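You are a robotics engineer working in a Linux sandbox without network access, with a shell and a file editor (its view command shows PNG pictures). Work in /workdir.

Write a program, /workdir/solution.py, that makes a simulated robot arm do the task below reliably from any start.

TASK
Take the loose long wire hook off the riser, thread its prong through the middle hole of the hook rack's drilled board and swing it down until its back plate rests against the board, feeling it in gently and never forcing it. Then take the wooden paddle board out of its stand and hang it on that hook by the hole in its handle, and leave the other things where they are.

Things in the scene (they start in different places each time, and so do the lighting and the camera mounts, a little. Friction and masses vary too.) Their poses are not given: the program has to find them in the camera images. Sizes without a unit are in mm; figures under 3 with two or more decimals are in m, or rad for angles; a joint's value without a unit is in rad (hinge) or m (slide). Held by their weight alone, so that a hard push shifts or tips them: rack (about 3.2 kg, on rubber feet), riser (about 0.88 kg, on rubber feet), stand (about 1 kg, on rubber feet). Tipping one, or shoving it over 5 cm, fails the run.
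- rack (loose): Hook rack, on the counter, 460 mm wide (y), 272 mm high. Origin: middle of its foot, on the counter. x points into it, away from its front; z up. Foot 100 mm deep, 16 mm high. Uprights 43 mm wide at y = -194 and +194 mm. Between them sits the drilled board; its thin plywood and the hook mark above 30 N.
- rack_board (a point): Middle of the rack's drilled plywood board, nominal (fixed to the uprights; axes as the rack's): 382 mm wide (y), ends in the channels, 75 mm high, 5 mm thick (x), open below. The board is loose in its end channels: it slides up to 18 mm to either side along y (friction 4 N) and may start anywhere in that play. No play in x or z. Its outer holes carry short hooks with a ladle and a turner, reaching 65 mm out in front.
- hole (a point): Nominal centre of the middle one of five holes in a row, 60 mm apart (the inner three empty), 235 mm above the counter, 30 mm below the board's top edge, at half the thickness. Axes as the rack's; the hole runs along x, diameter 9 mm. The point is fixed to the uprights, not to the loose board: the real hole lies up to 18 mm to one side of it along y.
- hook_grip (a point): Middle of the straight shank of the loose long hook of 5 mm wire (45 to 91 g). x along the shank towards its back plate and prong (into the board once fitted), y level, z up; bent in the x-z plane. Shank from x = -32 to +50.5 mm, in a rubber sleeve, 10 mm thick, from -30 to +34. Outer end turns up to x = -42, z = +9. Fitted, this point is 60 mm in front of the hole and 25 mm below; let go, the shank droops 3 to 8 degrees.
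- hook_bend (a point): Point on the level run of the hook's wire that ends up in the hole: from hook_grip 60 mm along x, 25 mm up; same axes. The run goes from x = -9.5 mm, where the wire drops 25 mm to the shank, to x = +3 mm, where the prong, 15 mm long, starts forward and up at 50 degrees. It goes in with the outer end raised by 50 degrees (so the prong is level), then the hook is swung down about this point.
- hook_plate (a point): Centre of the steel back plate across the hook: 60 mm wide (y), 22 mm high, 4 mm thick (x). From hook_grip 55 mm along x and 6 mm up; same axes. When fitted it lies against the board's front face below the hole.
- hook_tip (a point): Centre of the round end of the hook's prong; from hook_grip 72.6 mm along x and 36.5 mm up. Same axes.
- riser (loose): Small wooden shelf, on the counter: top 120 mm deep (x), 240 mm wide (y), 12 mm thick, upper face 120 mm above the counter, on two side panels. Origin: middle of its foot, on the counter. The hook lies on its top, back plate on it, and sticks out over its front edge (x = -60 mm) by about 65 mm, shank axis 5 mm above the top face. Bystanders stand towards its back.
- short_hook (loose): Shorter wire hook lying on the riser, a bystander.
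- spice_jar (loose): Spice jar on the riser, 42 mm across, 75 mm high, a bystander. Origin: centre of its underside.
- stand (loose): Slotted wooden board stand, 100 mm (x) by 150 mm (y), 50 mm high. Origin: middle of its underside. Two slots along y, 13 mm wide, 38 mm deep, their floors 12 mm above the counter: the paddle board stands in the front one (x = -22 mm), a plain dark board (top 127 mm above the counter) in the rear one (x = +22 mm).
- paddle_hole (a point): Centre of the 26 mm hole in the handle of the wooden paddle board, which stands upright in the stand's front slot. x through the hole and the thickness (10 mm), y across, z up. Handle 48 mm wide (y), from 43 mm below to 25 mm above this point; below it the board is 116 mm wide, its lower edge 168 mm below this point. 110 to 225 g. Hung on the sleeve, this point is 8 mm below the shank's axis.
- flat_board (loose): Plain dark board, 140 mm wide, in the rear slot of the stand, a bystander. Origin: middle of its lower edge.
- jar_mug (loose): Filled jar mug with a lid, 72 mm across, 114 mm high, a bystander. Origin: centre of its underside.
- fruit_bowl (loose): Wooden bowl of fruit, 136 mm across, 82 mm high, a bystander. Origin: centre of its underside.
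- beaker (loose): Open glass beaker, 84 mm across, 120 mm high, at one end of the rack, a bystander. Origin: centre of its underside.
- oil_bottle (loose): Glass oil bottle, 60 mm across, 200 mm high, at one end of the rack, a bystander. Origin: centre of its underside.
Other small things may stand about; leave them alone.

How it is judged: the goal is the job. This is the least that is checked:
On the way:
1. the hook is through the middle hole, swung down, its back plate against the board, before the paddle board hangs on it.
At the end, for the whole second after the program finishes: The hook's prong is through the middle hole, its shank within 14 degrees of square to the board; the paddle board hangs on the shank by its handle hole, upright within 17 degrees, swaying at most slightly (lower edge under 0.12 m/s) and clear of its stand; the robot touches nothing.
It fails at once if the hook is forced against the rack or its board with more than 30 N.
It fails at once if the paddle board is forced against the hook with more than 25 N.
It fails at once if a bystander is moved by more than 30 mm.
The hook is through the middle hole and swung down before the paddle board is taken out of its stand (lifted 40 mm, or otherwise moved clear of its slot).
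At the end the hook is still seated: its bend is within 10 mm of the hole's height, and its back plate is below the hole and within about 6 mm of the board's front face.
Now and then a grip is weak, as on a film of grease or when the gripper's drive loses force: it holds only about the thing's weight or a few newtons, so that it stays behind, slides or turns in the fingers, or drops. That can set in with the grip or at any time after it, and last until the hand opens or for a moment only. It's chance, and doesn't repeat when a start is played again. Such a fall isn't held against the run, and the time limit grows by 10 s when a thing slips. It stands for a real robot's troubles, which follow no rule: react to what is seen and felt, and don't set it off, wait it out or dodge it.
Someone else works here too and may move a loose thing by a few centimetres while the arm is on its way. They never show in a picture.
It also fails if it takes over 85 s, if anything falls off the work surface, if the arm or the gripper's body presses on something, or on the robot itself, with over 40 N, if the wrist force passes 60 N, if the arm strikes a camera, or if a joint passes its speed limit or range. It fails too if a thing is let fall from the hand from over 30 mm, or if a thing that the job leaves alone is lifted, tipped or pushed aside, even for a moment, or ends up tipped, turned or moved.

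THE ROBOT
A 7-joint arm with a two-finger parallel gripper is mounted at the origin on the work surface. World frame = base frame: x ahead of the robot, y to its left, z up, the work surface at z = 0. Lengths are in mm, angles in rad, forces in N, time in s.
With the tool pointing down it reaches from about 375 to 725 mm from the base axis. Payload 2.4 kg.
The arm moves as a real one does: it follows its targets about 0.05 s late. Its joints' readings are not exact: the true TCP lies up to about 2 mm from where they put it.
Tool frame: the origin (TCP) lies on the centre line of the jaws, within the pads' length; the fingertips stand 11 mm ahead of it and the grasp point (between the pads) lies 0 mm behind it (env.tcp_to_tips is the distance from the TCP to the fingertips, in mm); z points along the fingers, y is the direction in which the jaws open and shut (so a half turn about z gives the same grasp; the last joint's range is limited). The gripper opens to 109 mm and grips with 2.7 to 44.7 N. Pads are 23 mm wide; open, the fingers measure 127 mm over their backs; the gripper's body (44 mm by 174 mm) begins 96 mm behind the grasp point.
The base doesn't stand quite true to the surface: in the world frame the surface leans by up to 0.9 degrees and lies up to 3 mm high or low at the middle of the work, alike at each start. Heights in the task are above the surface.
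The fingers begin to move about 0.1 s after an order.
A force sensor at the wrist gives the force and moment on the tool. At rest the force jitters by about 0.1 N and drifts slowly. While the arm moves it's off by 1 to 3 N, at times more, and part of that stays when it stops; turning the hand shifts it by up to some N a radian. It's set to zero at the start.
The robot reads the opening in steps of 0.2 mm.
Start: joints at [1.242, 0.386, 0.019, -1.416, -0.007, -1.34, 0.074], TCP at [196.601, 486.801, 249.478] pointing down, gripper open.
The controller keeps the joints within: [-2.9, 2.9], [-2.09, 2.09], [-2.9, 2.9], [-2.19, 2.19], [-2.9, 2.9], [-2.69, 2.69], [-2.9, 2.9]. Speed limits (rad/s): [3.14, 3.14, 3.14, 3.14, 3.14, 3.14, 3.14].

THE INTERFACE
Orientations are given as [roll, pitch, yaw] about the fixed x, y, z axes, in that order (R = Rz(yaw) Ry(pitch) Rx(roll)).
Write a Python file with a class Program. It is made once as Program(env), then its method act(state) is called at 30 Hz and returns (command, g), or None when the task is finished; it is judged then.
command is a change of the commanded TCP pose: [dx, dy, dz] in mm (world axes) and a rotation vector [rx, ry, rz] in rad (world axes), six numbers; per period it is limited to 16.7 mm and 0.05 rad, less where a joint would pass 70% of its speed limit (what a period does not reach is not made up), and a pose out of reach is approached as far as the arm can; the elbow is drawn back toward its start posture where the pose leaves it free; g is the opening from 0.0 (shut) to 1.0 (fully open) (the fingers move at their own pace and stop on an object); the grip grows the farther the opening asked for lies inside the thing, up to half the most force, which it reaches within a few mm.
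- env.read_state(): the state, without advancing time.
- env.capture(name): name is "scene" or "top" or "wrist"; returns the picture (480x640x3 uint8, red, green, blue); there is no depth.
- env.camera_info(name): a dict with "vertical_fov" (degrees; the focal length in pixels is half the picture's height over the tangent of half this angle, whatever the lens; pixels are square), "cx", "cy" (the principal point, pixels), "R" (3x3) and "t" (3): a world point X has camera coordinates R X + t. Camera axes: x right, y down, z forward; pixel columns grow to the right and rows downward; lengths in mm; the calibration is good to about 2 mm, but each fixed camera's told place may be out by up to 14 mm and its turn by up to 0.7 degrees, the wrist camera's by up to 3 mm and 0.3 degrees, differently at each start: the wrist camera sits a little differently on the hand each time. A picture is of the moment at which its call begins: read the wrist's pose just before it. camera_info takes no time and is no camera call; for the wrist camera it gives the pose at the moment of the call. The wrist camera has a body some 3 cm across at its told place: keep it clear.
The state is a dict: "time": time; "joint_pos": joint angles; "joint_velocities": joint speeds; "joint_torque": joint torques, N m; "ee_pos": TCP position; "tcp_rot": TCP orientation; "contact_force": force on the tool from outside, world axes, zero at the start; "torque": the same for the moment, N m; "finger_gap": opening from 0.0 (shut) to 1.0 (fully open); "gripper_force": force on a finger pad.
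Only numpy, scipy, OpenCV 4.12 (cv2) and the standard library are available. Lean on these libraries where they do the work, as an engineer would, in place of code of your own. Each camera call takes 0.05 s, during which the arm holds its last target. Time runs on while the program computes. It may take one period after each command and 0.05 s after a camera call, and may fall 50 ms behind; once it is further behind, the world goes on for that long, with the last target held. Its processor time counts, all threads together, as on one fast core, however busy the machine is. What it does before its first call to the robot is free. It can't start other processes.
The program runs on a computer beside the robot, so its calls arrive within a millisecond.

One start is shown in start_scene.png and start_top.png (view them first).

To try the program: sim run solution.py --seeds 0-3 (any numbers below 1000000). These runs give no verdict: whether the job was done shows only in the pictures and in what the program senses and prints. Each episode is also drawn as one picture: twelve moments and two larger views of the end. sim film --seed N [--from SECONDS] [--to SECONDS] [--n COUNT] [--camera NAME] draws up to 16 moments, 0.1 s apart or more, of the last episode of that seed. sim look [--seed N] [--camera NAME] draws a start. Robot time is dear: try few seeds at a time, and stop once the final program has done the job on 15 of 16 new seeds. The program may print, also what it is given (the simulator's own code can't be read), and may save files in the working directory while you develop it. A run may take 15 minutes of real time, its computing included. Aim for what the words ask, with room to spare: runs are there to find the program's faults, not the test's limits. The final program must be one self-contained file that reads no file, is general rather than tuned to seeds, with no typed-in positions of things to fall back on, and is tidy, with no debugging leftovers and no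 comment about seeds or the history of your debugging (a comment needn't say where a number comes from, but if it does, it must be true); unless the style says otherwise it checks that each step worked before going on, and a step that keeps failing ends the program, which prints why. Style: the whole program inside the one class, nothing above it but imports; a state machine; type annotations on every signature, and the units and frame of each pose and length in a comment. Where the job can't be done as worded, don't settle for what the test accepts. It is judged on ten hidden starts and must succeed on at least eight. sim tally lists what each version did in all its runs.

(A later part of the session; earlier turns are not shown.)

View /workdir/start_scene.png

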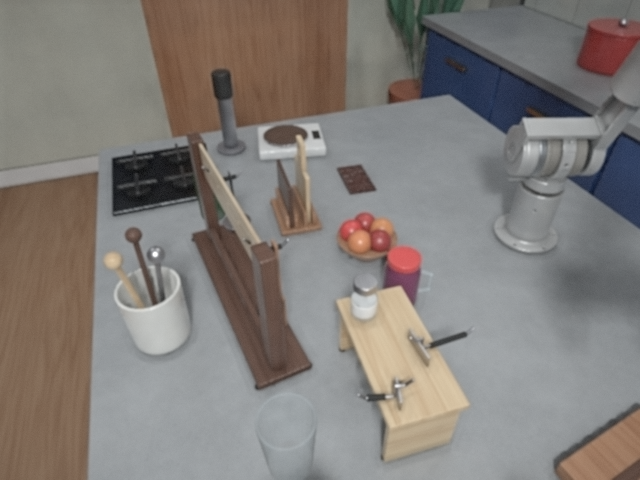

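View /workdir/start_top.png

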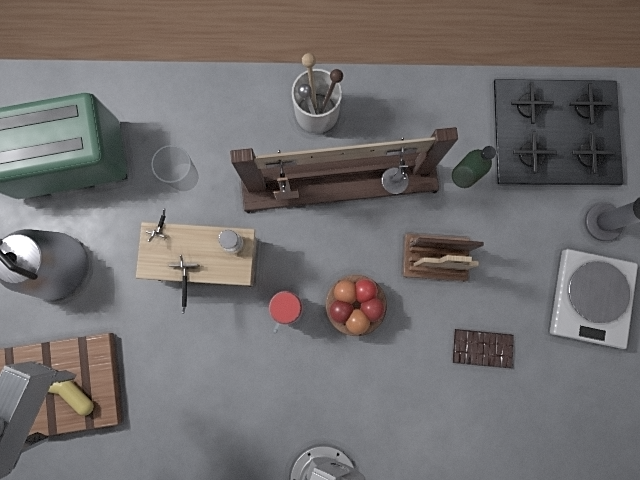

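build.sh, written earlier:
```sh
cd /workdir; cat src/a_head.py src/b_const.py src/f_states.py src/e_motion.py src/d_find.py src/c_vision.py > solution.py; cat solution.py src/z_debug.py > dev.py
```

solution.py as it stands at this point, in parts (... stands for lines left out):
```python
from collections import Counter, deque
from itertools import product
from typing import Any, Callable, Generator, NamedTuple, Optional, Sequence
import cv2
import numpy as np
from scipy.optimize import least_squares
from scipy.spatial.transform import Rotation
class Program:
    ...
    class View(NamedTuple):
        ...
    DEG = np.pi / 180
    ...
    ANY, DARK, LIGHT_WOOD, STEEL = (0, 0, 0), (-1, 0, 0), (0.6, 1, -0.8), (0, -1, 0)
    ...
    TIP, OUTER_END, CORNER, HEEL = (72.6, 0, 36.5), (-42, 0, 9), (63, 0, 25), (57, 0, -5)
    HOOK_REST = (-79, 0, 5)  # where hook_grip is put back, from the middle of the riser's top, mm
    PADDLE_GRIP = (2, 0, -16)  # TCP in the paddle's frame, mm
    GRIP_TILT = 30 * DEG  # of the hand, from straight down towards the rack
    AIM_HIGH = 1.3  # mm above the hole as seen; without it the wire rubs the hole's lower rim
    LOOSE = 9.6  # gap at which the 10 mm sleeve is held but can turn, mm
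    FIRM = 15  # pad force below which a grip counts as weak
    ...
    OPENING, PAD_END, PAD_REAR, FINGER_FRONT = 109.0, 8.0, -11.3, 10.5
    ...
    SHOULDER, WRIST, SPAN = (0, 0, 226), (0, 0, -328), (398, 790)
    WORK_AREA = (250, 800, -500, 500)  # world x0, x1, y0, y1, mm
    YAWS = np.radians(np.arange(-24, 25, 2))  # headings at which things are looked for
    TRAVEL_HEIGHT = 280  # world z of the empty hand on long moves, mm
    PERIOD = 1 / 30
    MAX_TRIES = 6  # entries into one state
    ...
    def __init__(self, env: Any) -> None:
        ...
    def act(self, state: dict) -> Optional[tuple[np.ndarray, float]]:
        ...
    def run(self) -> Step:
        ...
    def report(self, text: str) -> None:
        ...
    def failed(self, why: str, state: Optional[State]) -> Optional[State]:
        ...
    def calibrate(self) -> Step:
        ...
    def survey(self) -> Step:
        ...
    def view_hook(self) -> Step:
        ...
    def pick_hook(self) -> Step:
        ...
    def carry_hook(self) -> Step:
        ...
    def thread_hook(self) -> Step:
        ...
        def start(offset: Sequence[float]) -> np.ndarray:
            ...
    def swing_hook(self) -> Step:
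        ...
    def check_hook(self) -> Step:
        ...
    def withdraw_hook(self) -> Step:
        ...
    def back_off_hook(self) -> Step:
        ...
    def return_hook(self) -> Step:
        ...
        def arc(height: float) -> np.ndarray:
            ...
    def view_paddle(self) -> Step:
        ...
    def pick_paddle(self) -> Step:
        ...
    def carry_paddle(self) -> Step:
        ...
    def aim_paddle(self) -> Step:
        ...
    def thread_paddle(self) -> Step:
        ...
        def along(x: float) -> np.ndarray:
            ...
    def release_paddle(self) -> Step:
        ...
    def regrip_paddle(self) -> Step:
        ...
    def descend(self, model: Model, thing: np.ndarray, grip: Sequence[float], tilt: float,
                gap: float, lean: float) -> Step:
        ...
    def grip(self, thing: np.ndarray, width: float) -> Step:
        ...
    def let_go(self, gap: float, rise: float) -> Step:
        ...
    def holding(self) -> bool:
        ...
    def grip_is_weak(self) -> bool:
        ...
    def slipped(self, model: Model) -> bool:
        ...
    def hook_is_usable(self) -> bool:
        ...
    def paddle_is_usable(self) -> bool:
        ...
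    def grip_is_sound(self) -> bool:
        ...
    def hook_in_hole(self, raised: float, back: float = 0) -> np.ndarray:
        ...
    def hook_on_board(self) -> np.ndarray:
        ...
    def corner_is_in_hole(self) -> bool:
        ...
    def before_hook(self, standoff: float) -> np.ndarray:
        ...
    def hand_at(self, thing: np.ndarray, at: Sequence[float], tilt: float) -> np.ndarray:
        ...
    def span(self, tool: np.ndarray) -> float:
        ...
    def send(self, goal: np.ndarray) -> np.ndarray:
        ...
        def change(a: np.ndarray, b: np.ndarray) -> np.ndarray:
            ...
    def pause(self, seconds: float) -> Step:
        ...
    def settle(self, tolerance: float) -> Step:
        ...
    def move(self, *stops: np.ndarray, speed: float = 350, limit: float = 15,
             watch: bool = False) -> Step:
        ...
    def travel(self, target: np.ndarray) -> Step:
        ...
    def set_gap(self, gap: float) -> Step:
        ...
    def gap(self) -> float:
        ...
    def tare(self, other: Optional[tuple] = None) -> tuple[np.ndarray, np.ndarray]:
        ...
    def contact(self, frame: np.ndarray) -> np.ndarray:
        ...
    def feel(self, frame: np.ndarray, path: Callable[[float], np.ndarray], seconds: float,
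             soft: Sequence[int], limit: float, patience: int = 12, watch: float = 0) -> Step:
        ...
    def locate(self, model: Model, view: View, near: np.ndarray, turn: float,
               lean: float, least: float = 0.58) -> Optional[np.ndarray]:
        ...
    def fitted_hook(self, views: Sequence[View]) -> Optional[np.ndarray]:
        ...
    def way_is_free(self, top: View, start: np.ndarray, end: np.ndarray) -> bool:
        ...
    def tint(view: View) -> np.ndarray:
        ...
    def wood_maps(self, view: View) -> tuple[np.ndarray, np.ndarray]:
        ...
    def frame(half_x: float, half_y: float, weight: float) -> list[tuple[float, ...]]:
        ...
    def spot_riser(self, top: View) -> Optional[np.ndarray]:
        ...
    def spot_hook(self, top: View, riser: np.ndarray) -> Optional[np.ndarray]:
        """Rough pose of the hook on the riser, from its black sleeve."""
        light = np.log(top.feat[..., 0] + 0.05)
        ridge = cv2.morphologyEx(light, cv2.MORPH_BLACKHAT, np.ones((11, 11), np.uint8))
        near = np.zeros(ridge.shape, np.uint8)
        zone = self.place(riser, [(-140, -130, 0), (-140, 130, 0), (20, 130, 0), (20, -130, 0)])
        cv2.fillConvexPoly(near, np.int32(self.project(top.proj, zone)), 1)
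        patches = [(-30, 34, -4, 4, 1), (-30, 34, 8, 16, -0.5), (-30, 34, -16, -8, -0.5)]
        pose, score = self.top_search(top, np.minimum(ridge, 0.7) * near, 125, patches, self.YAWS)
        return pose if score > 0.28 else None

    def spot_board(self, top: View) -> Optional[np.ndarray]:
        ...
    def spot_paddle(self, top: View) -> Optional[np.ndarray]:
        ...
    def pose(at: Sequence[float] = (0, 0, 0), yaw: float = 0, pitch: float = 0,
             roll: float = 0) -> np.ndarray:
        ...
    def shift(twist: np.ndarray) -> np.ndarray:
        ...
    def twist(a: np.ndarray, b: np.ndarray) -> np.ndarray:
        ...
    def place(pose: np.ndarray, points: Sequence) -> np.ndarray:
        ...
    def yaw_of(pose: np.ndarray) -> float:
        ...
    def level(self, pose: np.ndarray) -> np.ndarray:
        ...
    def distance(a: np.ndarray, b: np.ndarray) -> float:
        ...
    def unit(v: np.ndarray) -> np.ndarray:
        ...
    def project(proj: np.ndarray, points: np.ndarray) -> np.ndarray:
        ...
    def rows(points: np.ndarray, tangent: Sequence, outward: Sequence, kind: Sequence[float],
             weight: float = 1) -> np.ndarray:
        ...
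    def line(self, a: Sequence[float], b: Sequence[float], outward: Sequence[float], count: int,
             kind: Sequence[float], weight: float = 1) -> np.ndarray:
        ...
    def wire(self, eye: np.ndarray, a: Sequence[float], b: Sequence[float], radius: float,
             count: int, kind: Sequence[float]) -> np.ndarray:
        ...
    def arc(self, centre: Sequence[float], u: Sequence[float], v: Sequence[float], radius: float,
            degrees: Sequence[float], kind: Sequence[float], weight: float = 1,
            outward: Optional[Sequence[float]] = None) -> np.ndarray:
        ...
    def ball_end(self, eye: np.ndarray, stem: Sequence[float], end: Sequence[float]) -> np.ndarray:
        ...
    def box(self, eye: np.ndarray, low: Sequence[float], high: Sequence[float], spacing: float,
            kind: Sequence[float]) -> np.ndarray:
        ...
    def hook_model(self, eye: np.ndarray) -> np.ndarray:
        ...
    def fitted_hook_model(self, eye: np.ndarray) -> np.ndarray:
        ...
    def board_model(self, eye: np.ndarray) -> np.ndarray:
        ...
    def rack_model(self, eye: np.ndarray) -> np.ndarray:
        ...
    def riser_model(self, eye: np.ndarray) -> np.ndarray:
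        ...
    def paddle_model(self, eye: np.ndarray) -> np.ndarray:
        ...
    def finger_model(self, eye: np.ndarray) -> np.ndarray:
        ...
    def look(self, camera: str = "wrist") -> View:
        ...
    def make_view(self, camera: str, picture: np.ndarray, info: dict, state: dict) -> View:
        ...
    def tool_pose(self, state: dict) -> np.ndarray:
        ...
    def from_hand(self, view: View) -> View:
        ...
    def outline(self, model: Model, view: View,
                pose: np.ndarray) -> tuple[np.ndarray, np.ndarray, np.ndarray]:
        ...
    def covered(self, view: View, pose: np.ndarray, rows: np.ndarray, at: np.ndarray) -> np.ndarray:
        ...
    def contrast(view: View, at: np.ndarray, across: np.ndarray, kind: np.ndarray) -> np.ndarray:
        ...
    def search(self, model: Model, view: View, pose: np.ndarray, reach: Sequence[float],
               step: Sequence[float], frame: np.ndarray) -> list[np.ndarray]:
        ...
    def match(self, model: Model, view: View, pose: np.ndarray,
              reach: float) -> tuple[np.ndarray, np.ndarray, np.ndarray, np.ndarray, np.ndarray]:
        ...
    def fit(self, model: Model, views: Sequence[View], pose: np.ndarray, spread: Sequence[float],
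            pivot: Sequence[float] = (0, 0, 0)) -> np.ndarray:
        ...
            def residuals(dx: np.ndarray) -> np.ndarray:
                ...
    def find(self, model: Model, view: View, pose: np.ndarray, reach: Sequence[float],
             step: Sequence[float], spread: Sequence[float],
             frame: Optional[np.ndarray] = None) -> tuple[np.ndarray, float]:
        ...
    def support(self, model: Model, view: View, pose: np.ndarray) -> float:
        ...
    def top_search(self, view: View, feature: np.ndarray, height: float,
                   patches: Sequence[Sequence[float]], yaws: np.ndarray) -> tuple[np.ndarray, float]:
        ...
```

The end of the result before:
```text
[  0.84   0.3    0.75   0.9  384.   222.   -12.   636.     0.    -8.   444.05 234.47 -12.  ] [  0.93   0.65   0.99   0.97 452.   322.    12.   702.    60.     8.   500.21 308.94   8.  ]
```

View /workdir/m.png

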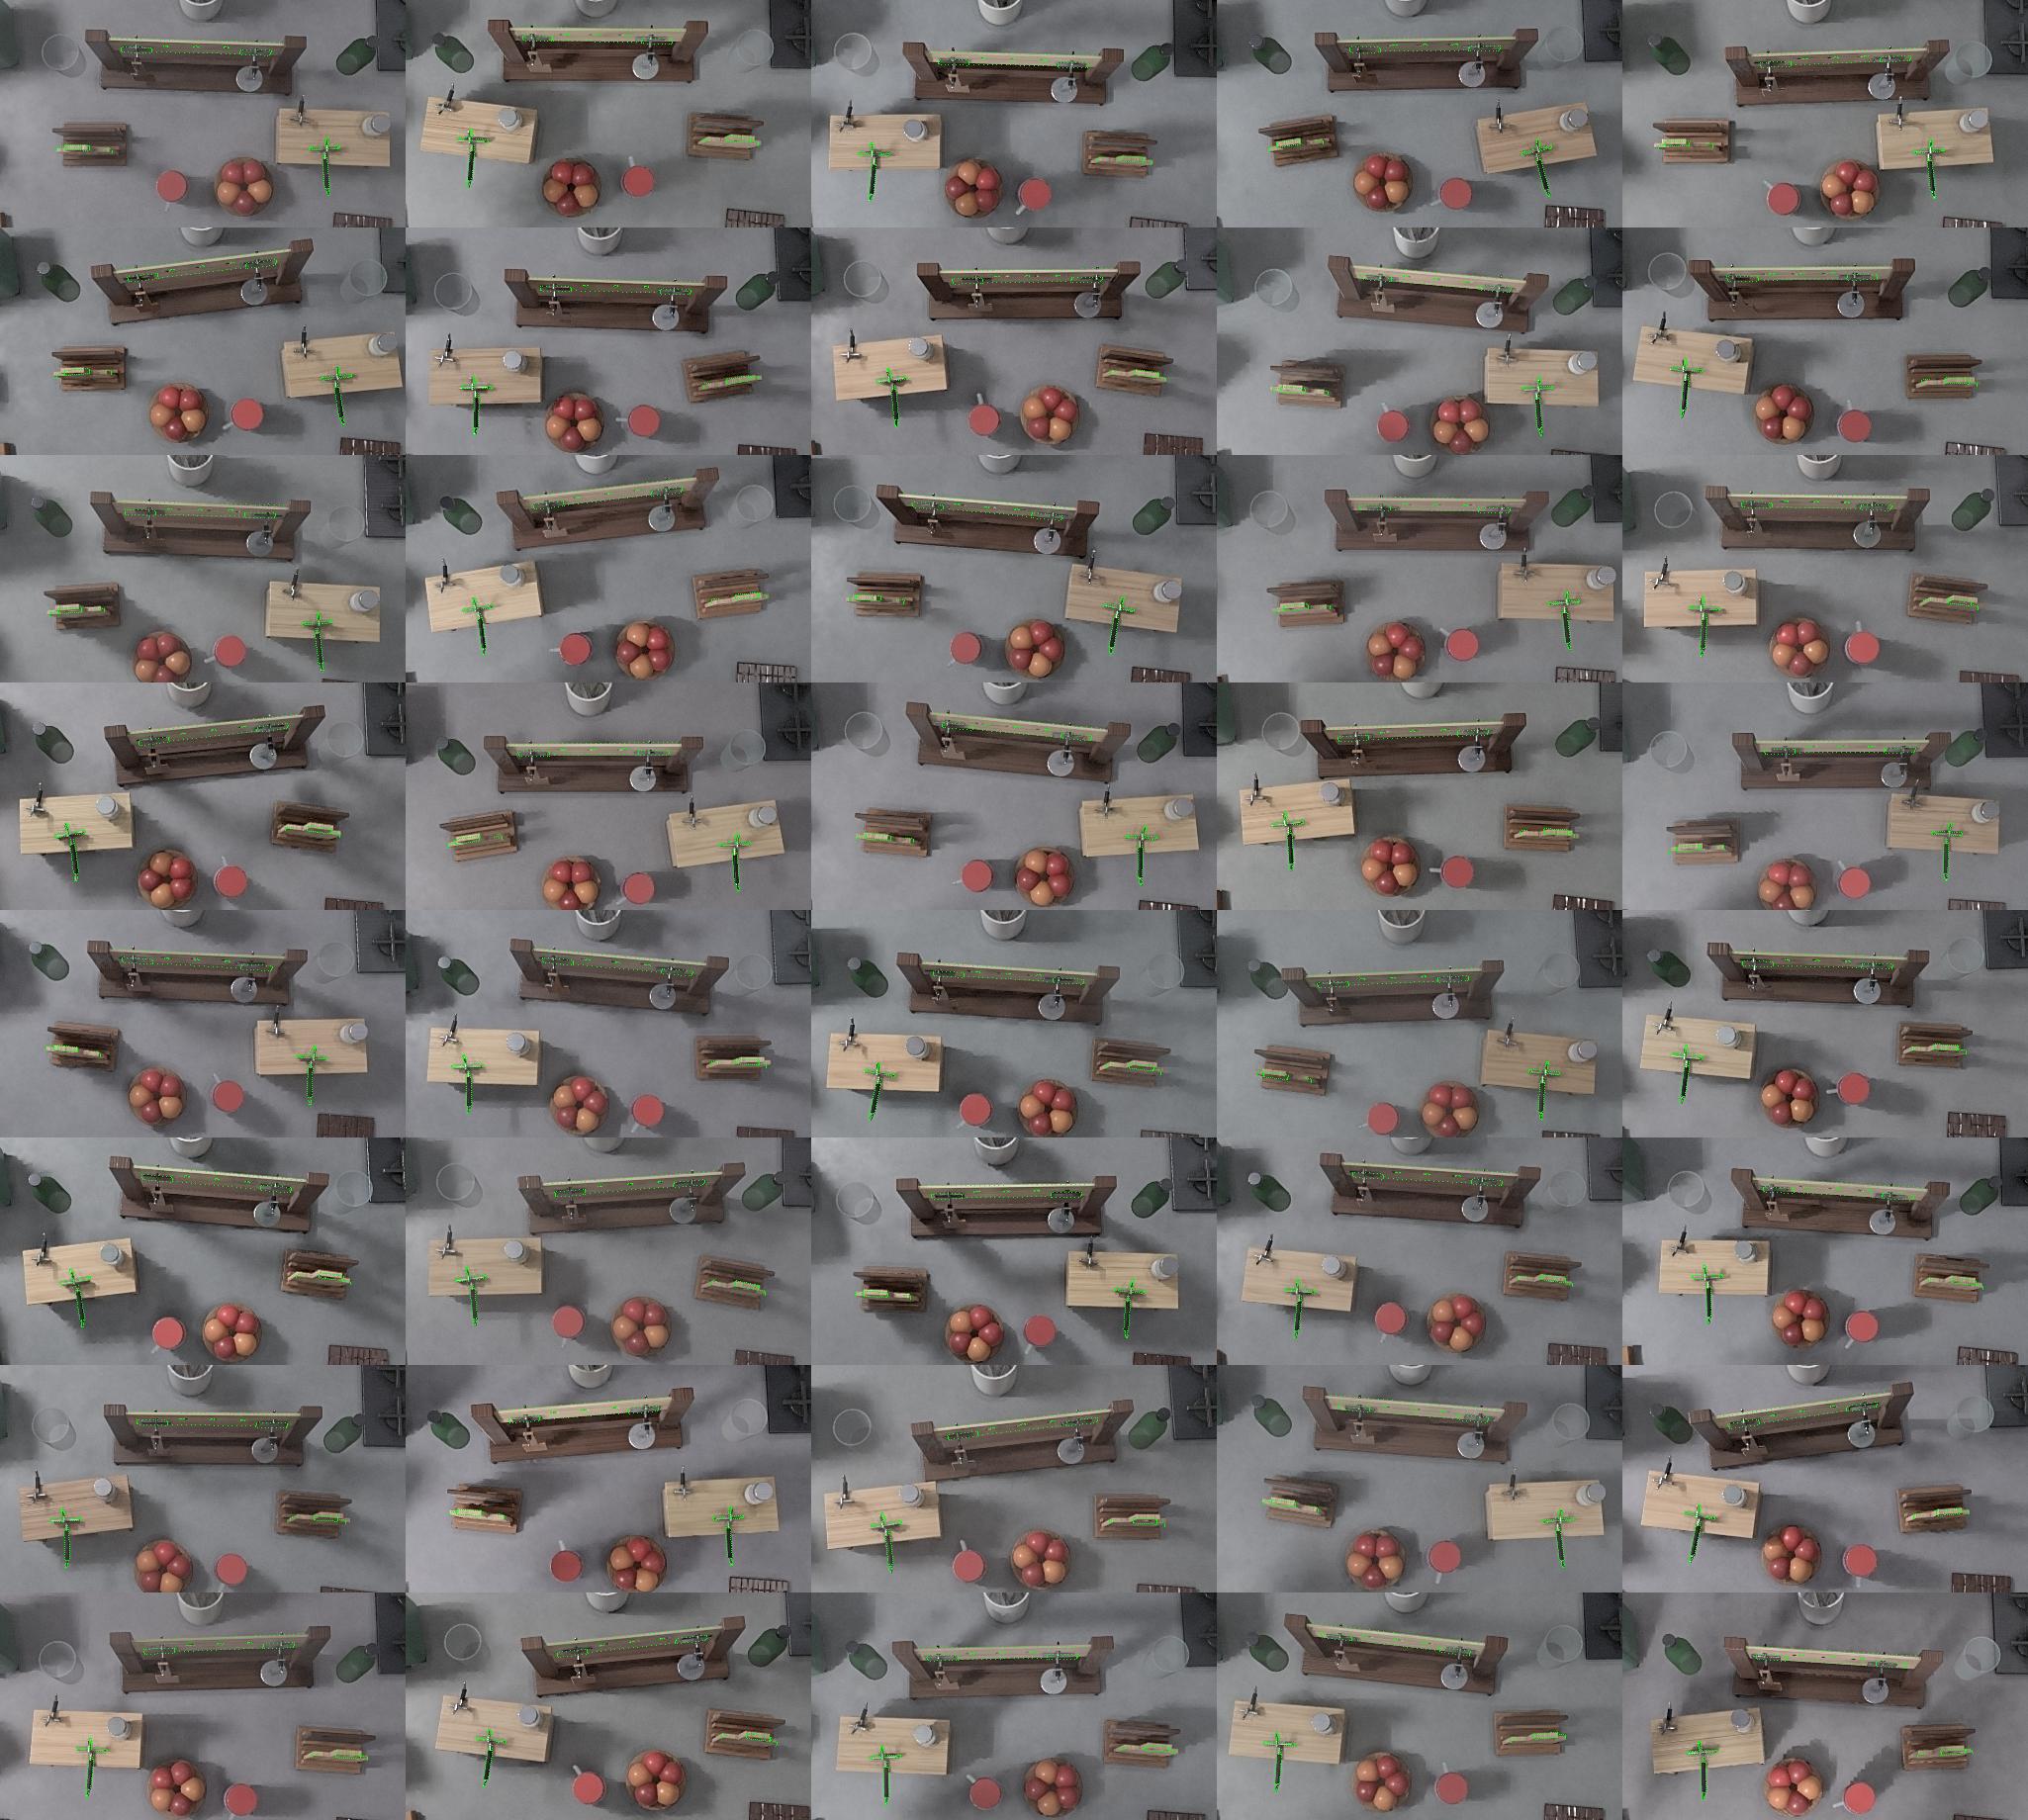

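```bash
cd /workdir; sed -i 's/score > 0.28 /score > 0.15 /' src/d_find.py; echo "{}" > inj.txt; sh build.sh; awk 'length>110{print FILENAME": "FNR": "length}' solution.py; wc -l solution.py; python3 - <<'E'
import ast
t=ast.parse(open('/workdir/solution.py').read());src=open('/workdir/solution.py').read()
print([type(n).__name__ for n in t.body])
for n in ast.walk(t):
    if isinstance(n,ast.FunctionDef):
        if n.returns is None or any(a.annotation is None and a.arg!='self' for a in n.args.args): print('unannotated',n.name)
        if src.count(n.name)<2: print('unused',n.name)
E
sed -n '/def slipped/,$p' solution.py | head -c 29500
```

```text
solution.py: 980: 111
solution.py: 990: 129
1153 solution.py
['ImportFrom', 'ImportFrom', 'ImportFrom', 'Import', 'Import', 'ImportFrom', 'ImportFrom', 'ClassDef']
unused __init__
    def slipped(self, model: Model) -> bool:
        """Measure the held thing again. True if it has slid or turned, or the grip is weak."""
        view = self.from_hand(self.look())
        faltered, self.faltered = self.faltered, False
        firm = self.fit(model, [view], self.held, (0.5, 1, 0.2, 0.03, 0.004, 0.02))
        firm_support = self.support(model, view, firm)
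        loose, support = firm, 0.0
        for turn in (0, 0.5) if model == self.hook_model else (0,):
            if support < 0.8:
                reach = (14, 0, 12, 0, 0.25, 0) if model == self.hook_model else (10, 0, 42, 0, 0.2, 0)
                found = self.find(model, view, self.held @ self.pose(pitch=turn), reach,
                                  (2, 1, 3, 1, 0.05, 1), (4, 1, 3, 0.03, 0.08, 0.02))
                loose, support = max((loose, support), found, key=lambda f: f[1])
        self.in_sight = self.holding() and max(support, firm_support) > 0.5
        if not self.in_sight:
            return True
        moved = np.linalg.norm(self.twist(self.held, loose) * (1, 0, 1, 0, 60, 0)) > 3
        moved = bool(moved and support > firm_support + (0 if faltered else 0.15))
        self.held = loose if moved else firm
        self.slips += moved
        return moved or self.grip_is_weak()

    def hook_is_usable(self) -> bool:
        """Whether the hook, measured anew, is held firmly and in a way that lets it be fitted."""
        self.slipped(self.hook_model)
        origin, shank = self.held[:3, 3], self.held[:3, 0]
        along = -origin[0] / max(shank[0], 0.1)  # where the shank crosses the pads' middle, mm
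        deep = -26 < along < 20 and origin[2] + along * shank[2] < 2
        seat = self.level(self.board) @ self.hook_in_hole(0) @ np.linalg.inv(self.held)
        return bool(self.grip_is_sound() and deep and self.span(seat) > self.SPAN[0])

    def paddle_is_usable(self) -> bool:
        """Whether the paddle board, measured anew, is held firmly and about upright."""
        self.slipped(self.paddle_model)
        upright = (self.goal @ self.held)[2, 2] > np.cos(15 * self.DEG)
        return bool(self.grip_is_sound() and upright)

    def grip_is_sound(self) -> bool:
        """One slip is put up with, provided the grip is firm again."""
        return self.in_sight and self.slips < 2 and not self.grip_is_weak()

    # ------------------------------------------------------------------ poses of the task

    def hook_in_hole(self, raised: float, back: float = 0) -> np.ndarray:
        """The hook's pose in the board's frame, with its outer end raised by an angle.

        The corner moves in as the hook comes down, which leaves the wire the most room in the
        hole; back (mm) draws the hook out along its prong.
        """
        corner = self.pose((3 - 8 * raised, 0, -0.7), pitch=raised)
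        prong = self.unit(np.subtract(self.TIP, self.CORNER))
        return corner @ self.pose(-back * prong - self.CORNER)

    def hook_on_board(self) -> np.ndarray:
        """Twist from the board's frame to the held hook's corner."""
        return self.twist(self.board, self.goal @ self.held @ self.pose(self.CORNER))

    def corner_is_in_hole(self) -> bool:
        x, y, z = self.hook_on_board()[:3]
        return bool(abs(x) < 11 and np.hypot(y, z) < 9)

    def before_hook(self, standoff: float) -> np.ndarray:
        """The upright paddle board's pose with its hole standoff mm before the hook's end."""
        end = self.pose(self.place(self.hook, (-47, 0, 8)), self.yaw_of(self.hook))
        return end @ self.pose((-standoff, 0, 0))

    def hand_at(self, thing: np.ndarray, at: Sequence[float], tilt: float) -> np.ndarray:
        """The TCP pose at a point (mm, a thing's levelled frame), pointing down with a tilt
        towards the thing's x, or with less tilt if that would fold the arm too far.
        """
        while True:
            tool = self.level(thing) @ self.pose(at, pitch=-tilt, roll=np.pi)
            if tilt <= 0 or self.span(tool) > self.SPAN[0]:
                return tool
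            tilt -= self.DEG

    def span(self, tool: np.ndarray) -> float:
        """Distance from shoulder to wrist centre (mm) with the TCP at a pose."""
        return float(np.linalg.norm(self.place(tool, self.WRIST) - self.SHOULDER))

    # ------------------------------------------------------------------ motion and touch

    def send(self, goal: np.ndarray) -> np.ndarray:
        """The command that leads to a new goal and works off part of the tracking error."""
        def change(a: np.ndarray, b: np.ndarray) -> np.ndarray:
            return np.r_[b[:3, 3] - a[:3, 3], Rotation.from_matrix(b[:3, :3] @ a[:3, :3].T).as_rotvec()]

        actual = self.tool_pose(self.state)
        error = np.mean([change(actual, past) for past in self.recent_goals], axis=0)
        command = change(self.goal, goal) + 0.1 * error
        self.recent_goals.append(self.goal)
        self.goal = goal
        return command

    def pause(self, seconds: float) -> Step:
        for _ in range(round(seconds / self.PERIOD)):
            yield self.send(self.goal)

    def settle(self, tolerance: float) -> Step:
        """Wait, for a second at most, until the TCP rests within a tolerance (mm) of the goal."""
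        calm = 0
        for _ in range(30):
            yield self.send(self.goal)
            near = np.linalg.norm(self.state["ee_pos"] - self.goal[:3, 3]) < tolerance
            calm = calm + 1 if near else 0
            if calm >= 3:
                break

    def move(self, *stops: np.ndarray, speed: float = 350, limit: float = 15,
             watch: bool = False) -> Step:
        """Move through TCP poses, rounding the corners, at a peak speed in mm/s.

        Returns False if it ends early: it backs off when the force changes by more than the
        limit, and with watch it brakes when the grip falters.
        """
        legs, start, begin = [], self.goal, 0.0
        for a, b in zip((start,) + stops, stops):
            offset = b[:3, 3] - a[:3, 3]
            turn = Rotation.from_matrix(b[:3, :3] @ a[:3, :3].T).as_rotvec()
            distance, angle = np.linalg.norm(offset), np.linalg.norm(turn)
            duration = max(1.875 * distance / speed, 0.09 * np.sqrt(distance), 1.9 * angle,
                           1.4 * np.sqrt(angle), 0.2)
            if legs:
                begin -= 0.4 * min(duration, legs[-1][1])
            legs.append((begin, duration, offset, turn))
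            begin += duration
        before, trail = np.mean(self.forces, axis=0), [start]
        now, pace = 0.0, 1.0
        while now < begin:
            if watch and self.faltered:
                pace -= 0.12
                if pace <= 0:
                    return False
            now += pace * self.PERIOD
            goal = start.copy()
            for t0, duration, offset, turn in legs:
                u = np.clip((now - t0) / duration, 0, 1)
                u = u ** 3 * (10 - 15 * u + 6 * u * u)
                goal[:3, 3] += u * offset
                goal[:3, :3] = Rotation.from_rotvec(u * turn).as_matrix() @ goal[:3, :3]
            trail.append(goal)
            yield self.send(goal)
            if np.linalg.norm(self.forces[-1] - before) > limit:
                self.report("met something on the way")
                for goal in trail[:-12:-1]:
                    yield self.send(goal)
                return False
        return True

    def travel(self, target: np.ndarray) -> Step:
        """Take the empty hand to a pose; if far, over everything and in an arc round the base."""
        stops = []
        if self.distance(self.goal, target) > 120:
            stops = [self.goal.copy(), target.copy()]
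            for stop in stops:
                stop[2, 3] = max(stop[2, 3], self.TRAVEL_HEIGHT)
        if self.distance(self.goal, target) > 450:
            middle = stops[0] @ self.shift(self.twist(*stops) / 2)
            middle[:2, 3] *= max(1, 470 / np.linalg.norm(middle[:2, 3]))
            stops.insert(1, middle)
        return (yield from self.move(*stops, target))

    def set_gap(self, gap: float) -> Step:
        """Order a finger gap (mm) and wait until the fingers stand still."""
        self.opening = gap / self.OPENING
        yield from self.pause(0.2)
        for _ in range(40):
            before = self.gap()
            yield from self.pause(0.067)
            if abs(self.gap() - before) < 0.3:
                break

    def gap(self) -> float:
        return self.state["finger_gap"] * self.OPENING

    def tare(self, other: Optional[tuple] = None) -> tuple[np.ndarray, np.ndarray]:
        """Take the present force as zero. Returns it with the tool's rotation.

        Given such a pair from another rotation, also learns how the zero shifts as the hand turns.
        """
        force, rot = np.mean(self.forces, axis=0), self.goal[:3, :3]
        if other is not None:
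            self.bias_turning = np.linalg.lstsq(rot - other[1], force - other[0], rcond=0.2)[0]
        self.bias_offset = force - rot @ self.bias_turning
        return force, rot

    def contact(self, frame: np.ndarray) -> np.ndarray:
        """The contact force on the tool in a frame's axes."""
        force = (self.forces[-1] + self.forces[-2]) / 2
        return frame[:3, :3].T @ (force - self.bias_offset - self.goal[:3, :3] @ self.bias_turning)

    def feel(self, frame: np.ndarray, path: Callable[[float], np.ndarray], seconds: float,
             soft: Sequence[int], limit: float, patience: int = 12, watch: float = 0) -> Step:
        """Lead the held thing from where it is along path(0..1), its poses in a frame.

        It gives way to contact along the frame's soft axes, slows as the force nears the limit
        and stops after some periods there, or if the grip falters before path(watch).
        Returns how far along the path it got.
        """
        tool = np.linalg.inv(frame) @ self.goal
        offset = (tool @ self.held)[:3, 3] - path(0)[:3, 3]
        to_tool = np.linalg.inv(self.pose(offset) @ path(0)) @ tool
        done, stuck, give = 0.0, 0, np.zeros(3)
        while done < 1 and stuck < patience and self.holding() and not (self.faltered and done < watch):
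            force = self.contact(frame)
            size = np.linalg.norm(force)
            push = self.unit(force) * max(size - 1.2, 0)
            give = np.clip(give + soft * np.clip(0.05 * push, -0.3, 0.3), -8, 8)
            pace = np.clip(1.6 * (1 - size / limit), -1, 1)
            stuck = stuck + 1 if pace < 0.3 else max(stuck - 1, 0)
            done = np.clip(done + pace * self.PERIOD / seconds, 0, 1)
            yield self.send(frame @ self.pose(offset + give) @ path(done) @ to_tool)
        return done

    # ------------------------------------------------------------------ finding things

    def locate(self, model: Model, view: View, near: np.ndarray, turn: float,
               lean: float, least: float = 0.58) -> Optional[np.ndarray]:
        """Find a standing thing near a pose, within +-turn in yaw and about lean in pitch.

        None if less than the least share of its outline is seen.
        """
        found, support = self.find(model, view, self.level(near), (54, 54, 0, 0, 0, turn),
                                   (3, 3, 1, 1, 1, turn / 4), (20, 20, 3, 0.01, lean, 0.2))
        return found if support > least else None

    def fitted_hook(self, views: Sequence[View]) -> Optional[np.ndarray]:
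        """The pose of the hook if it hangs in the board's middle hole with its plate on the board."""
        board = self.locate(self.rack_model, views[0], self.board, 0.12, 0.01)
        self.board = self.level(self.board if board is None else board)
        hung = self.board @ self.pose((-2.5, 0, -32), pitch=-0.1) @ self.pose(np.negative(self.HEEL))
        hook = self.fit(self.fitted_hook_model, views, hung, (1, 2, 1, 0.04, 0.025, 0.03), self.HEEL)
        seen = np.mean([self.support(self.fitted_hook_model, view, hook) for view in views]) > 0.5
        return hook if seen and np.linalg.norm(self.twist(hung, hook)[3:]) < 0.17 else None

    def way_is_free(self, top: View, start: np.ndarray, end: np.ndarray) -> bool:
        """Whether the top camera shows bare counter where the paddle board passes between two poses."""
        error = np.median(self.spotted - [self.riser, self.board, self.slot], axis=0)[:2, 3]
        onward, swept = np.sign(end[1, 3] - start[1, 3]), []
        for (pose, y), x, z in product(((start, 0), (start, 66), (end, -40), (end, 66)), (-14, 14), (40, 85)):
            swept.append([*self.place(pose, (x, y * onward, 0))[:2] + error, z])
        zone = np.zeros(top.hidden.shape, np.uint8)
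        cv2.fillConvexPoly(zone, cv2.convexHull(np.int32(self.project(top.proj, np.array(swept)))), 1)
        return np.count_nonzero(np.hypot(*self.tint(top))[zone > 0] > 0.2) < 25

    @staticmethod
    def tint(view: View) -> np.ndarray:
        """Yellowness and redness per pixel, apart from brightness and the colour of the light."""
        tint = view.feat[..., 1:] / (view.feat[..., :1] + 0.15)
        return np.moveaxis(tint - np.median(tint[::8, ::8], axis=(0, 1)), -1, 0)

    def wood_maps(self, view: View) -> tuple[np.ndarray, np.ndarray]:
        """How much each pixel looks like wood (fruit counts against), and like light wood."""
        yellow, red = self.tint(view)
        wood = np.clip((yellow - 0.08) / 0.12, 0, 1) * np.clip(red / 0.03, 0, 1)
        pale = wood * np.clip((yellow - 2 * red - 0.02) / 0.06, 0, 1)
        return wood - 2 * np.clip((red - 0.7 * yellow - 0.03) / 0.05, 0, 1), pale

    @staticmethod
    def frame(half_x: float, half_y: float, weight: float) -> list[tuple[float, ...]]:
        """Template patches for a 20 mm band round a rectangle, sharing a weight."""
        return [(s * half_x - 10, s * half_x + 10, -half_y, half_y, weight / 4) for s in (-1, 1)] + [
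            (-half_x, half_x, s * half_y - 10, s * half_y + 10, weight / 4) for s in (-1, 1)]

    def spot_riser(self, top: View) -> Optional[np.ndarray]:
        """Rough pose of the middle of the riser's top."""
        patches = [(-60, 60, -120, 120, 1)] + self.frame(72, 132, -0.7)
        pose, score = self.top_search(top, self.wood_maps(top)[1], 120, patches, self.YAWS[::2])
        return pose if score > 0.35 else None

    def spot_hook(self, top: View, riser: np.ndarray) -> Optional[np.ndarray]:
        """Rough pose of the hook on the riser, from its black sleeve."""
        light = np.log(top.feat[..., 0] + 0.05)
        ridge = cv2.morphologyEx(light, cv2.MORPH_BLACKHAT, np.ones((11, 11), np.uint8))
        near = np.zeros(ridge.shape, np.uint8)
        zone = self.place(riser, [(-140, -130, 0), (-140, 130, 0), (20, 130, 0), (20, -130, 0)])
        cv2.fillConvexPoly(near, np.int32(self.project(top.proj, zone)), 1)
        patches = [(-30, 34, -4, 4, 1), (-30, 34, 8, 16, -0.5), (-30, 34, -16, -8, -0.5)]
        pose, score = self.top_search(top, np.minimum(ridge, 0.7) * near, 125, patches, self.YAWS)
        return pose if score > 0.15 else None

    def spot_board(self, top: View) -> Optional[np.ndarray]:
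        """Rough pose of the board, from the light strip between the uprights."""
        patches = [(-12, 4, -170, 170, 1), (8, 24, -170, 170, -0.5), (-50, -30, -170, 170, -0.5),
                   (-12, 4, 176, 200, -0.15), (-12, 4, -200, -176, -0.15)]
        pose, score = self.top_search(top, self.wood_maps(top)[1], 265, patches, self.YAWS)
        return pose @ self.pose((0, 0, -30)) if score > 0.3 else None

    def spot_paddle(self, top: View) -> Optional[np.ndarray]:
        """Rough pose of the paddle board, from the outline of its stand."""
        patches = [(-50, 50, -78, 78, 1)] + self.frame(66, 98, -1.2)
        pose, score = self.top_search(top, self.wood_maps(top)[0], 50, patches, self.YAWS[::2])
        return pose @ self.pose((-22, 0, 130)) if score > 0.5 else None

    # ------------------------------------------------------------------ geometry

    @staticmethod
    def pose(at: Sequence[float] = (0, 0, 0), yaw: float = 0, pitch: float = 0,
             roll: float = 0) -> np.ndarray:
        out = np.eye(4)
        out[:3, :3] = Rotation.from_euler("xyz", [roll, pitch, yaw]).as_matrix()
        out[:3, 3] = at
        return out

    @staticmethod
    def shift(twist: np.ndarray) -> np.ndarray:
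        """The pose (or stack of poses) that a twist (or stack of twists) stands for."""
        twist = np.asarray(twist, float)
        out = np.zeros(twist.shape[:-1] + (4, 4))
        out[..., :3, :3] = Rotation.from_rotvec(twist[..., 3:]).as_matrix()
        out[..., :3, 3], out[..., 3, 3] = twist[..., :3], 1
        return out

    @staticmethod
    def twist(a: np.ndarray, b: np.ndarray) -> np.ndarray:
        """The twist, in frame a, that takes pose a to pose b."""
        rel = np.linalg.inv(a) @ b
        return np.r_[rel[:3, 3], Rotation.from_matrix(rel[:3, :3]).as_rotvec()]

    @staticmethod
    def place(pose: np.ndarray, points: Sequence) -> np.ndarray:
        return np.asarray(points, float) @ pose[:3, :3].T + pose[:3, 3]

    @staticmethod
    def yaw_of(pose: np.ndarray) -> float:
        """Heading of a frame, read from its y axis so that pitch does not matter."""
        return float(np.arctan2(-pose[0, 1], pose[1, 1]))

    def level(self, pose: np.ndarray) -> np.ndarray:
        return self.pose(pose[:3, 3], self.yaw_of(pose))

    @staticmethod
    def distance(a: np.ndarray, b: np.ndarray) -> float:
        return float(np.linalg.norm(a[:3, 3] - b[:3, 3]))

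    @staticmethod
    def unit(v: np.ndarray) -> np.ndarray:
        return v / (np.linalg.norm(v, axis=-1, keepdims=True) + 1e-9)

    @staticmethod
    def project(proj: np.ndarray, points: np.ndarray) -> np.ndarray:
        h = points @ np.swapaxes(proj[..., :3], -1, -2) + proj[..., None, :, 3]
        return h[..., :2] / np.maximum(h[..., 2:], 1)

    # ------------------------------------------------------------------ outline models

    @staticmethod
    def rows(points: np.ndarray, tangent: Sequence, outward: Sequence, kind: Sequence[float],
             weight: float = 1) -> np.ndarray:
        out = np.empty((len(points), 13))
        out[:, :3], out[:, 3:6], out[:, 6:9] = points, tangent, outward
        out[:, 9:12], out[:, 12] = kind, weight
        return out

    def line(self, a: Sequence[float], b: Sequence[float], outward: Sequence[float], count: int,
             kind: Sequence[float], weight: float = 1) -> np.ndarray:
        span = np.subtract(b, a, dtype=float)
        points = a + span * ((np.arange(count) + 0.5) / count)[:, None]
        return self.rows(points, self.unit(span), outward, kind, weight)

    def wire(self, eye: np.ndarray, a: Sequence[float], b: Sequence[float], radius: float,
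             count: int, kind: Sequence[float]) -> np.ndarray:
        """Both sides of a cylinder from a to b."""
        side = self.unit(np.cross(np.subtract(b, a), eye - a))
        return np.vstack([self.line(a + s * radius, b + s * radius, s, count, kind)
                          for s in (side, -side)])

    def arc(self, centre: Sequence[float], u: Sequence[float], v: Sequence[float], radius: float,
            degrees: Sequence[float], kind: Sequence[float], weight: float = 1,
            outward: Optional[Sequence[float]] = None) -> np.ndarray:
        """Part of a circle in the plane of the unit vectors u (0 degrees) and v."""
        angle = np.radians(degrees)[:, None]
        radial = np.cos(angle) * u + np.sin(angle) * v
        return self.rows(centre + radius * radial, np.cos(angle) * v - np.sin(angle) * u,
                         radial if outward is None else outward, kind, weight)

    def ball_end(self, eye: np.ndarray, stem: Sequence[float], end: Sequence[float]) -> np.ndarray:
        """The round end of the 5 mm wire that runs from stem to end."""
        side = self.unit(np.cross(np.subtract(end, stem), eye - end))
        ahead = self.unit(np.cross(eye - end, side))
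        return self.arc(end, ahead, side, 2.5, (-50, -25, 0, 25, 50), self.ANY, 1.5)

    def box(self, eye: np.ndarray, low: Sequence[float], high: Sequence[float], spacing: float,
            kind: Sequence[float]) -> np.ndarray:
        """The silhouette of a box between two corners."""
        bounds, axes, out = np.array([low, high], float), np.eye(3), []
        faces = np.array([eye < bounds[0], eye > bounds[1]])
        for k, s, t in product(range(3), range(2), range(2)):
            i, j = (k + 1) % 3, (k + 2) % 3
            if faces[s, i] != faces[t, j]:
                a, b = bounds.copy()
                a[i] = b[i] = bounds[s, i]
                a[j] = b[j] = bounds[t, j]
                outward = axes[i] * (2 * s - 1) if faces[t, j] else axes[j] * (2 * t - 1)
                out.append(self.line(a, b, outward, max(2, int((b[k] - a[k]) / spacing)), kind))
        return np.vstack(out)

    def hook_model(self, eye: np.ndarray) -> np.ndarray:
        facing = self.unit(eye * (0, 1, 1))
        side = np.cross((1, 0, 0), facing)
        parts = [self.wire(eye, (-29, 0, 0), (33, 0, 0), 5, 14, self.DARK),
                 self.wire(eye, (36, 0, 0), (46, 0, 0), 2.5, 2, self.ANY),
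                 self.wire(eye, (51, 0, 25), (63, 0, 25), 2.5, 3, self.ANY),
                 self.wire(eye, (63, 0, 25), self.TIP, 2.5, 5, self.ANY),
                 self.wire(eye, (-34, 0, 1.8), self.OUTER_END, 2.5, 3, self.ANY),
                 self.ball_end(eye, (63, 0, 25), self.TIP),
                 self.ball_end(eye, (-32, 0, 0), self.OUTER_END)]
        for x in (-30, 34):
            rim = -facing if (eye[0] - x) * x > 0 else facing
            parts.append(self.arc((x, 0, 0), rim, side, 5, (-48, -36, -24, 24, 36, 48), self.DARK,
                                  1.5, (np.sign(x), 0, 0)))
        plate = self.box(eye, (53, -30, -5), (57, 30, 17), 4, self.ANY)
        return np.vstack(parts + [plate[abs(plate[:, 1]) > 6]])

    def fitted_hook_model(self, eye: np.ndarray) -> np.ndarray:
        """The hook without what is in the board, or runs along the board's lower edge."""
        rows = self.hook_model(eye)
        return rows[(rows[:, 0] < 57.1) & ~((rows[:, 2] == -5) & (abs(rows[:, 4]) == 1))]

    def board_model(self, eye: np.ndarray) -> np.ndarray:
        """The board's long edges and inner holes; from behind, only the front edge of its top."""
        if eye[0] > 0:
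            return self.line((-2.5, -90, 30), (-2.5, 90, 30), (-1, 0, 0), 30, self.LIGHT_WOOD)
        parts = [self.line((2.5, -165, 30), (2.5, 165, 30), (0, 0, 1), 36, self.LIGHT_WOOD),
                 self.line((-2.5, -85, -45), (-2.5, 85, -45), (0, 0, -1), 18, self.LIGHT_WOOD)]
        # Only a hole's upper rim is sharp from above: the lower one joins its lit wall.
        parts += [self.arc((-2.5, y, 0), (0, 1, 0), (0, 0, 1), 4.5,
                           (-5, 10, 25, 50, 90, 130, 155, 170, 185), self.ANY, 1.5) for y in (-60, 0, 60)]
        return np.vstack(parts)

    def rack_model(self, eye: np.ndarray) -> np.ndarray:
        """The board with the short hooks' back plates, which tell the holes apart."""
        parts = [self.board_model(eye)]
        for y in (-120, 120):
            parts += [self.box(eye, (-8, y - 30, -32), (-3, y + 30, -10), 7, self.STEEL)]
        return np.vstack(parts)

    def riser_model(self, eye: np.ndarray) -> np.ndarray:
        """The rim of the riser's top, about the middle of that top."""
        return np.vstack([edge for s in (-1, 1) for edge in (
            self.line((60 * s, -118, 0), (60 * s, 118, 0), (s, 0, 0), 24, self.LIGHT_WOOD),
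            self.line((-58, 120 * s, 0), (58, 120 * s, 0), (0, s, 0), 16, self.LIGHT_WOOD))])

    def paddle_model(self, eye: np.ndarray) -> np.ndarray:
        """The top of the handle, the ends of the shoulders and, unless edge-on, the sides."""
        parts = []
        for s in (-1, 1):
            kind = self.ANY if s * eye[0] > 5 else self.LIGHT_WOOD
            parts += [self.line((5 * s, -23, 25), (5 * s, 23, 25), (s, 0, 0), 12, kind),
                      self.line((-4.5, 24 * s, 25), (4.5, 24 * s, 25), (0, s, 0), 8, self.LIGHT_WOOD, 1.5),
                      self.line((-4, 58 * s, -43), (4, 58 * s, -43), (0, s, 0), 4, self.LIGHT_WOOD),
                      self.line((5, 40 * s, -43), (5, 56 * s, -43), (1, 0, 0), 4, self.LIGHT_WOOD)]
            if eye[0] < -0.3 * eye[2]:
                for y, top, bottom in ((24, 22, -25), (58, -46, -110)):
                    x = 5 if s * eye[1] > y else -5
                    parts.append(self.line((x, y * s, top), (x, y * s, bottom), (0, s, 0), 6, self.LIGHT_WOOD))
        return np.vstack(parts)

    def finger_model(self, eye: np.ndarray) -> np.ndarray:
        """Edges of the open fingers that stand against the scene, in the tool frame."""
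        parts = []
        for s in (-1, 1):
            y = s * self.OPENING / 2
            parts += [self.line((-9, y, self.PAD_END), (8, y, self.PAD_END), (0, 0, 1), 10, self.DARK),
                      self.line((self.PAD_REAR, y, 6), (self.PAD_REAR, y, -45), (-1, 0, 0), 20, self.DARK),
                      self.line((self.FINGER_FRONT, y + 3 * s, 11), (self.FINGER_FRONT, y + 7 * s, 11), (1, 0, 0), 4, self.DARK)]
        return np.vstack(parts)

    # ------------------------------------------------------------------ vision

    def look(self, camera: str = "wrist") -> View:
        state, info = self.env.read_state(), self.env.camera_info(camera)
        return self.make_view(camera, self.env.capture(camera), info, state)

    def make_view(self, camera: str, picture: np.ndarray, info: dict, state: dict) -> View:
        rgb = cv2.GaussianBlur(picture.astype(np.float32), (0, 0), 0.7)
        feat = cv2.transform(rgb / rgb[::8, ::8].mean(),
                             np.float32([[1 / 3, 1 / 3, 1 / 3], [1, 1, -2], [1, -1, 0]]))
        tool, gap = self.tool_pose(state), state["finger_gap"] * self.OPENING
        rot = np.asarray(info["R"])
        eye = -rot.T @ info["t"] + (tool[:3, :3] @ self.eye_error if camera == "wrist" else 0)
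        focal = picture.shape[0] / 2 / np.tan(np.radians(info["vertical_fov"]) / 2)
        lens = np.array([[focal, 0, info["cx"]], [0, focal, info["cy"]], [0, 0, 1]])
        proj = lens @ np.c_[rot, -rot @ eye]
        hidden = np.zeros(picture.shape[:2], np.uint8)
        if camera == "wrist":
            for s in (-1, 1):
                finger = list(product((-14, 14), (s * (gap / 2 - 1), s * (gap / 2 + 11)), (-90, 12)))
                outline = np.int32(self.project(proj @ tool, np.array(finger)))
                cv2.fillConvexPoly(hidden, cv2.convexHull(outline), 1)
            hidden[-35:] = 2
        return self.View(feat, hidden, proj, eye, tool, gap)

    def tool_pose(self, state: dict) -> np.ndarray:
        return self.pose(state["ee_pos"], *state["tcp_rot"][::-1])

    def from_hand(self, view: View) -> View:
        """The same picture with the tool frame in place of the world frame."""
        return view._replace(proj=view.proj @ view.tool, tool=np.eye(4),
                             eye=self.place(np.linalg.inv(view.tool), view.eye))

    def outline(self, model: Model, view: View,
                pose: np.ndarray) -> tuple[np.ndarray, np.ndarray, np.ndarray]:
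        """A model's samples with their places and outward normals in the picture (pixels)."""
        rows, proj = model(self.place(np.linalg.inv(pose), view.eye)), view.proj @ pose
        at = self.project(proj, rows[:, :3])
        normal = self.unit(self.project(proj, rows[:, :3] + rows[:, 3:6]) - at)[:, ::-1] * (1, -1)
        outward = self.project(proj, rows[:, :3] + rows[:, 6:9]) - at
        return rows, at, normal * np.where((normal * outward).sum(1) < 0, -1, 1)[:, None]

    def covered(self, view: View, pose: np.ndarray, rows: np.ndarray, at: np.ndarray) -> np.ndarray:
        """Which of the pixels at[trial, sample] are off the picture or behind the gripper."""
        cover = cv2.remap(view.hidden, at.astype(np.float32), None, cv2.INTER_NEAREST, borderValue=2)
        x, y, _ = self.place(np.linalg.inv(view.tool) @ pose, rows[:, :3]).T
        clear_of_fingers = (x > 12) | ((abs(y) < view.gap / 2 + 2) & (view.gap > 30))
        return cover > clear_of_fingers

    @staticmethod
    def contrast(view: View, at: np.ndarray, across: np.ndarray, kind: np.ndarray) -> np.ndarray:
        """Edge strength at pixels at[trial, sample], taken over +-across[sample]."""
        at, across = at.astype(np.float32), across.astype(np.float32)
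        inside, outside = (cv2.remap(view.feat, at + s * across, None, cv2.INTER_LINEAR,
                                     borderMode=cv2.BORDER_REPLICATE) for s in (-1, 1))
        change = inside - outside
        out = np.einsum("tsc,sc->ts", change, kind.astype(np.float32))
        free = ~kind.any(1)
        out[:, free] = np.hypot(change[:, free, 0], 0.6 * change[:, free, 1])
        return out

    def search(self, model: Model, view: View, pose: np.ndarray, reach: Sequence[float],
               step: Sequence[float], frame: np.ndarray) -> list[np.ndarray]:
        """The best few distinct poses on a grid of twists (+-reach, by step) of a frame that
        carries the given pose along.
        """
        axes = [np.arange(-round(r / s), round(r / s) + 1) for r, s in zip(reach, step)]
        grid = np.stack(np.meshgrid(*axes), -1).reshape(-1, 6)
        poses = frame @ se
```

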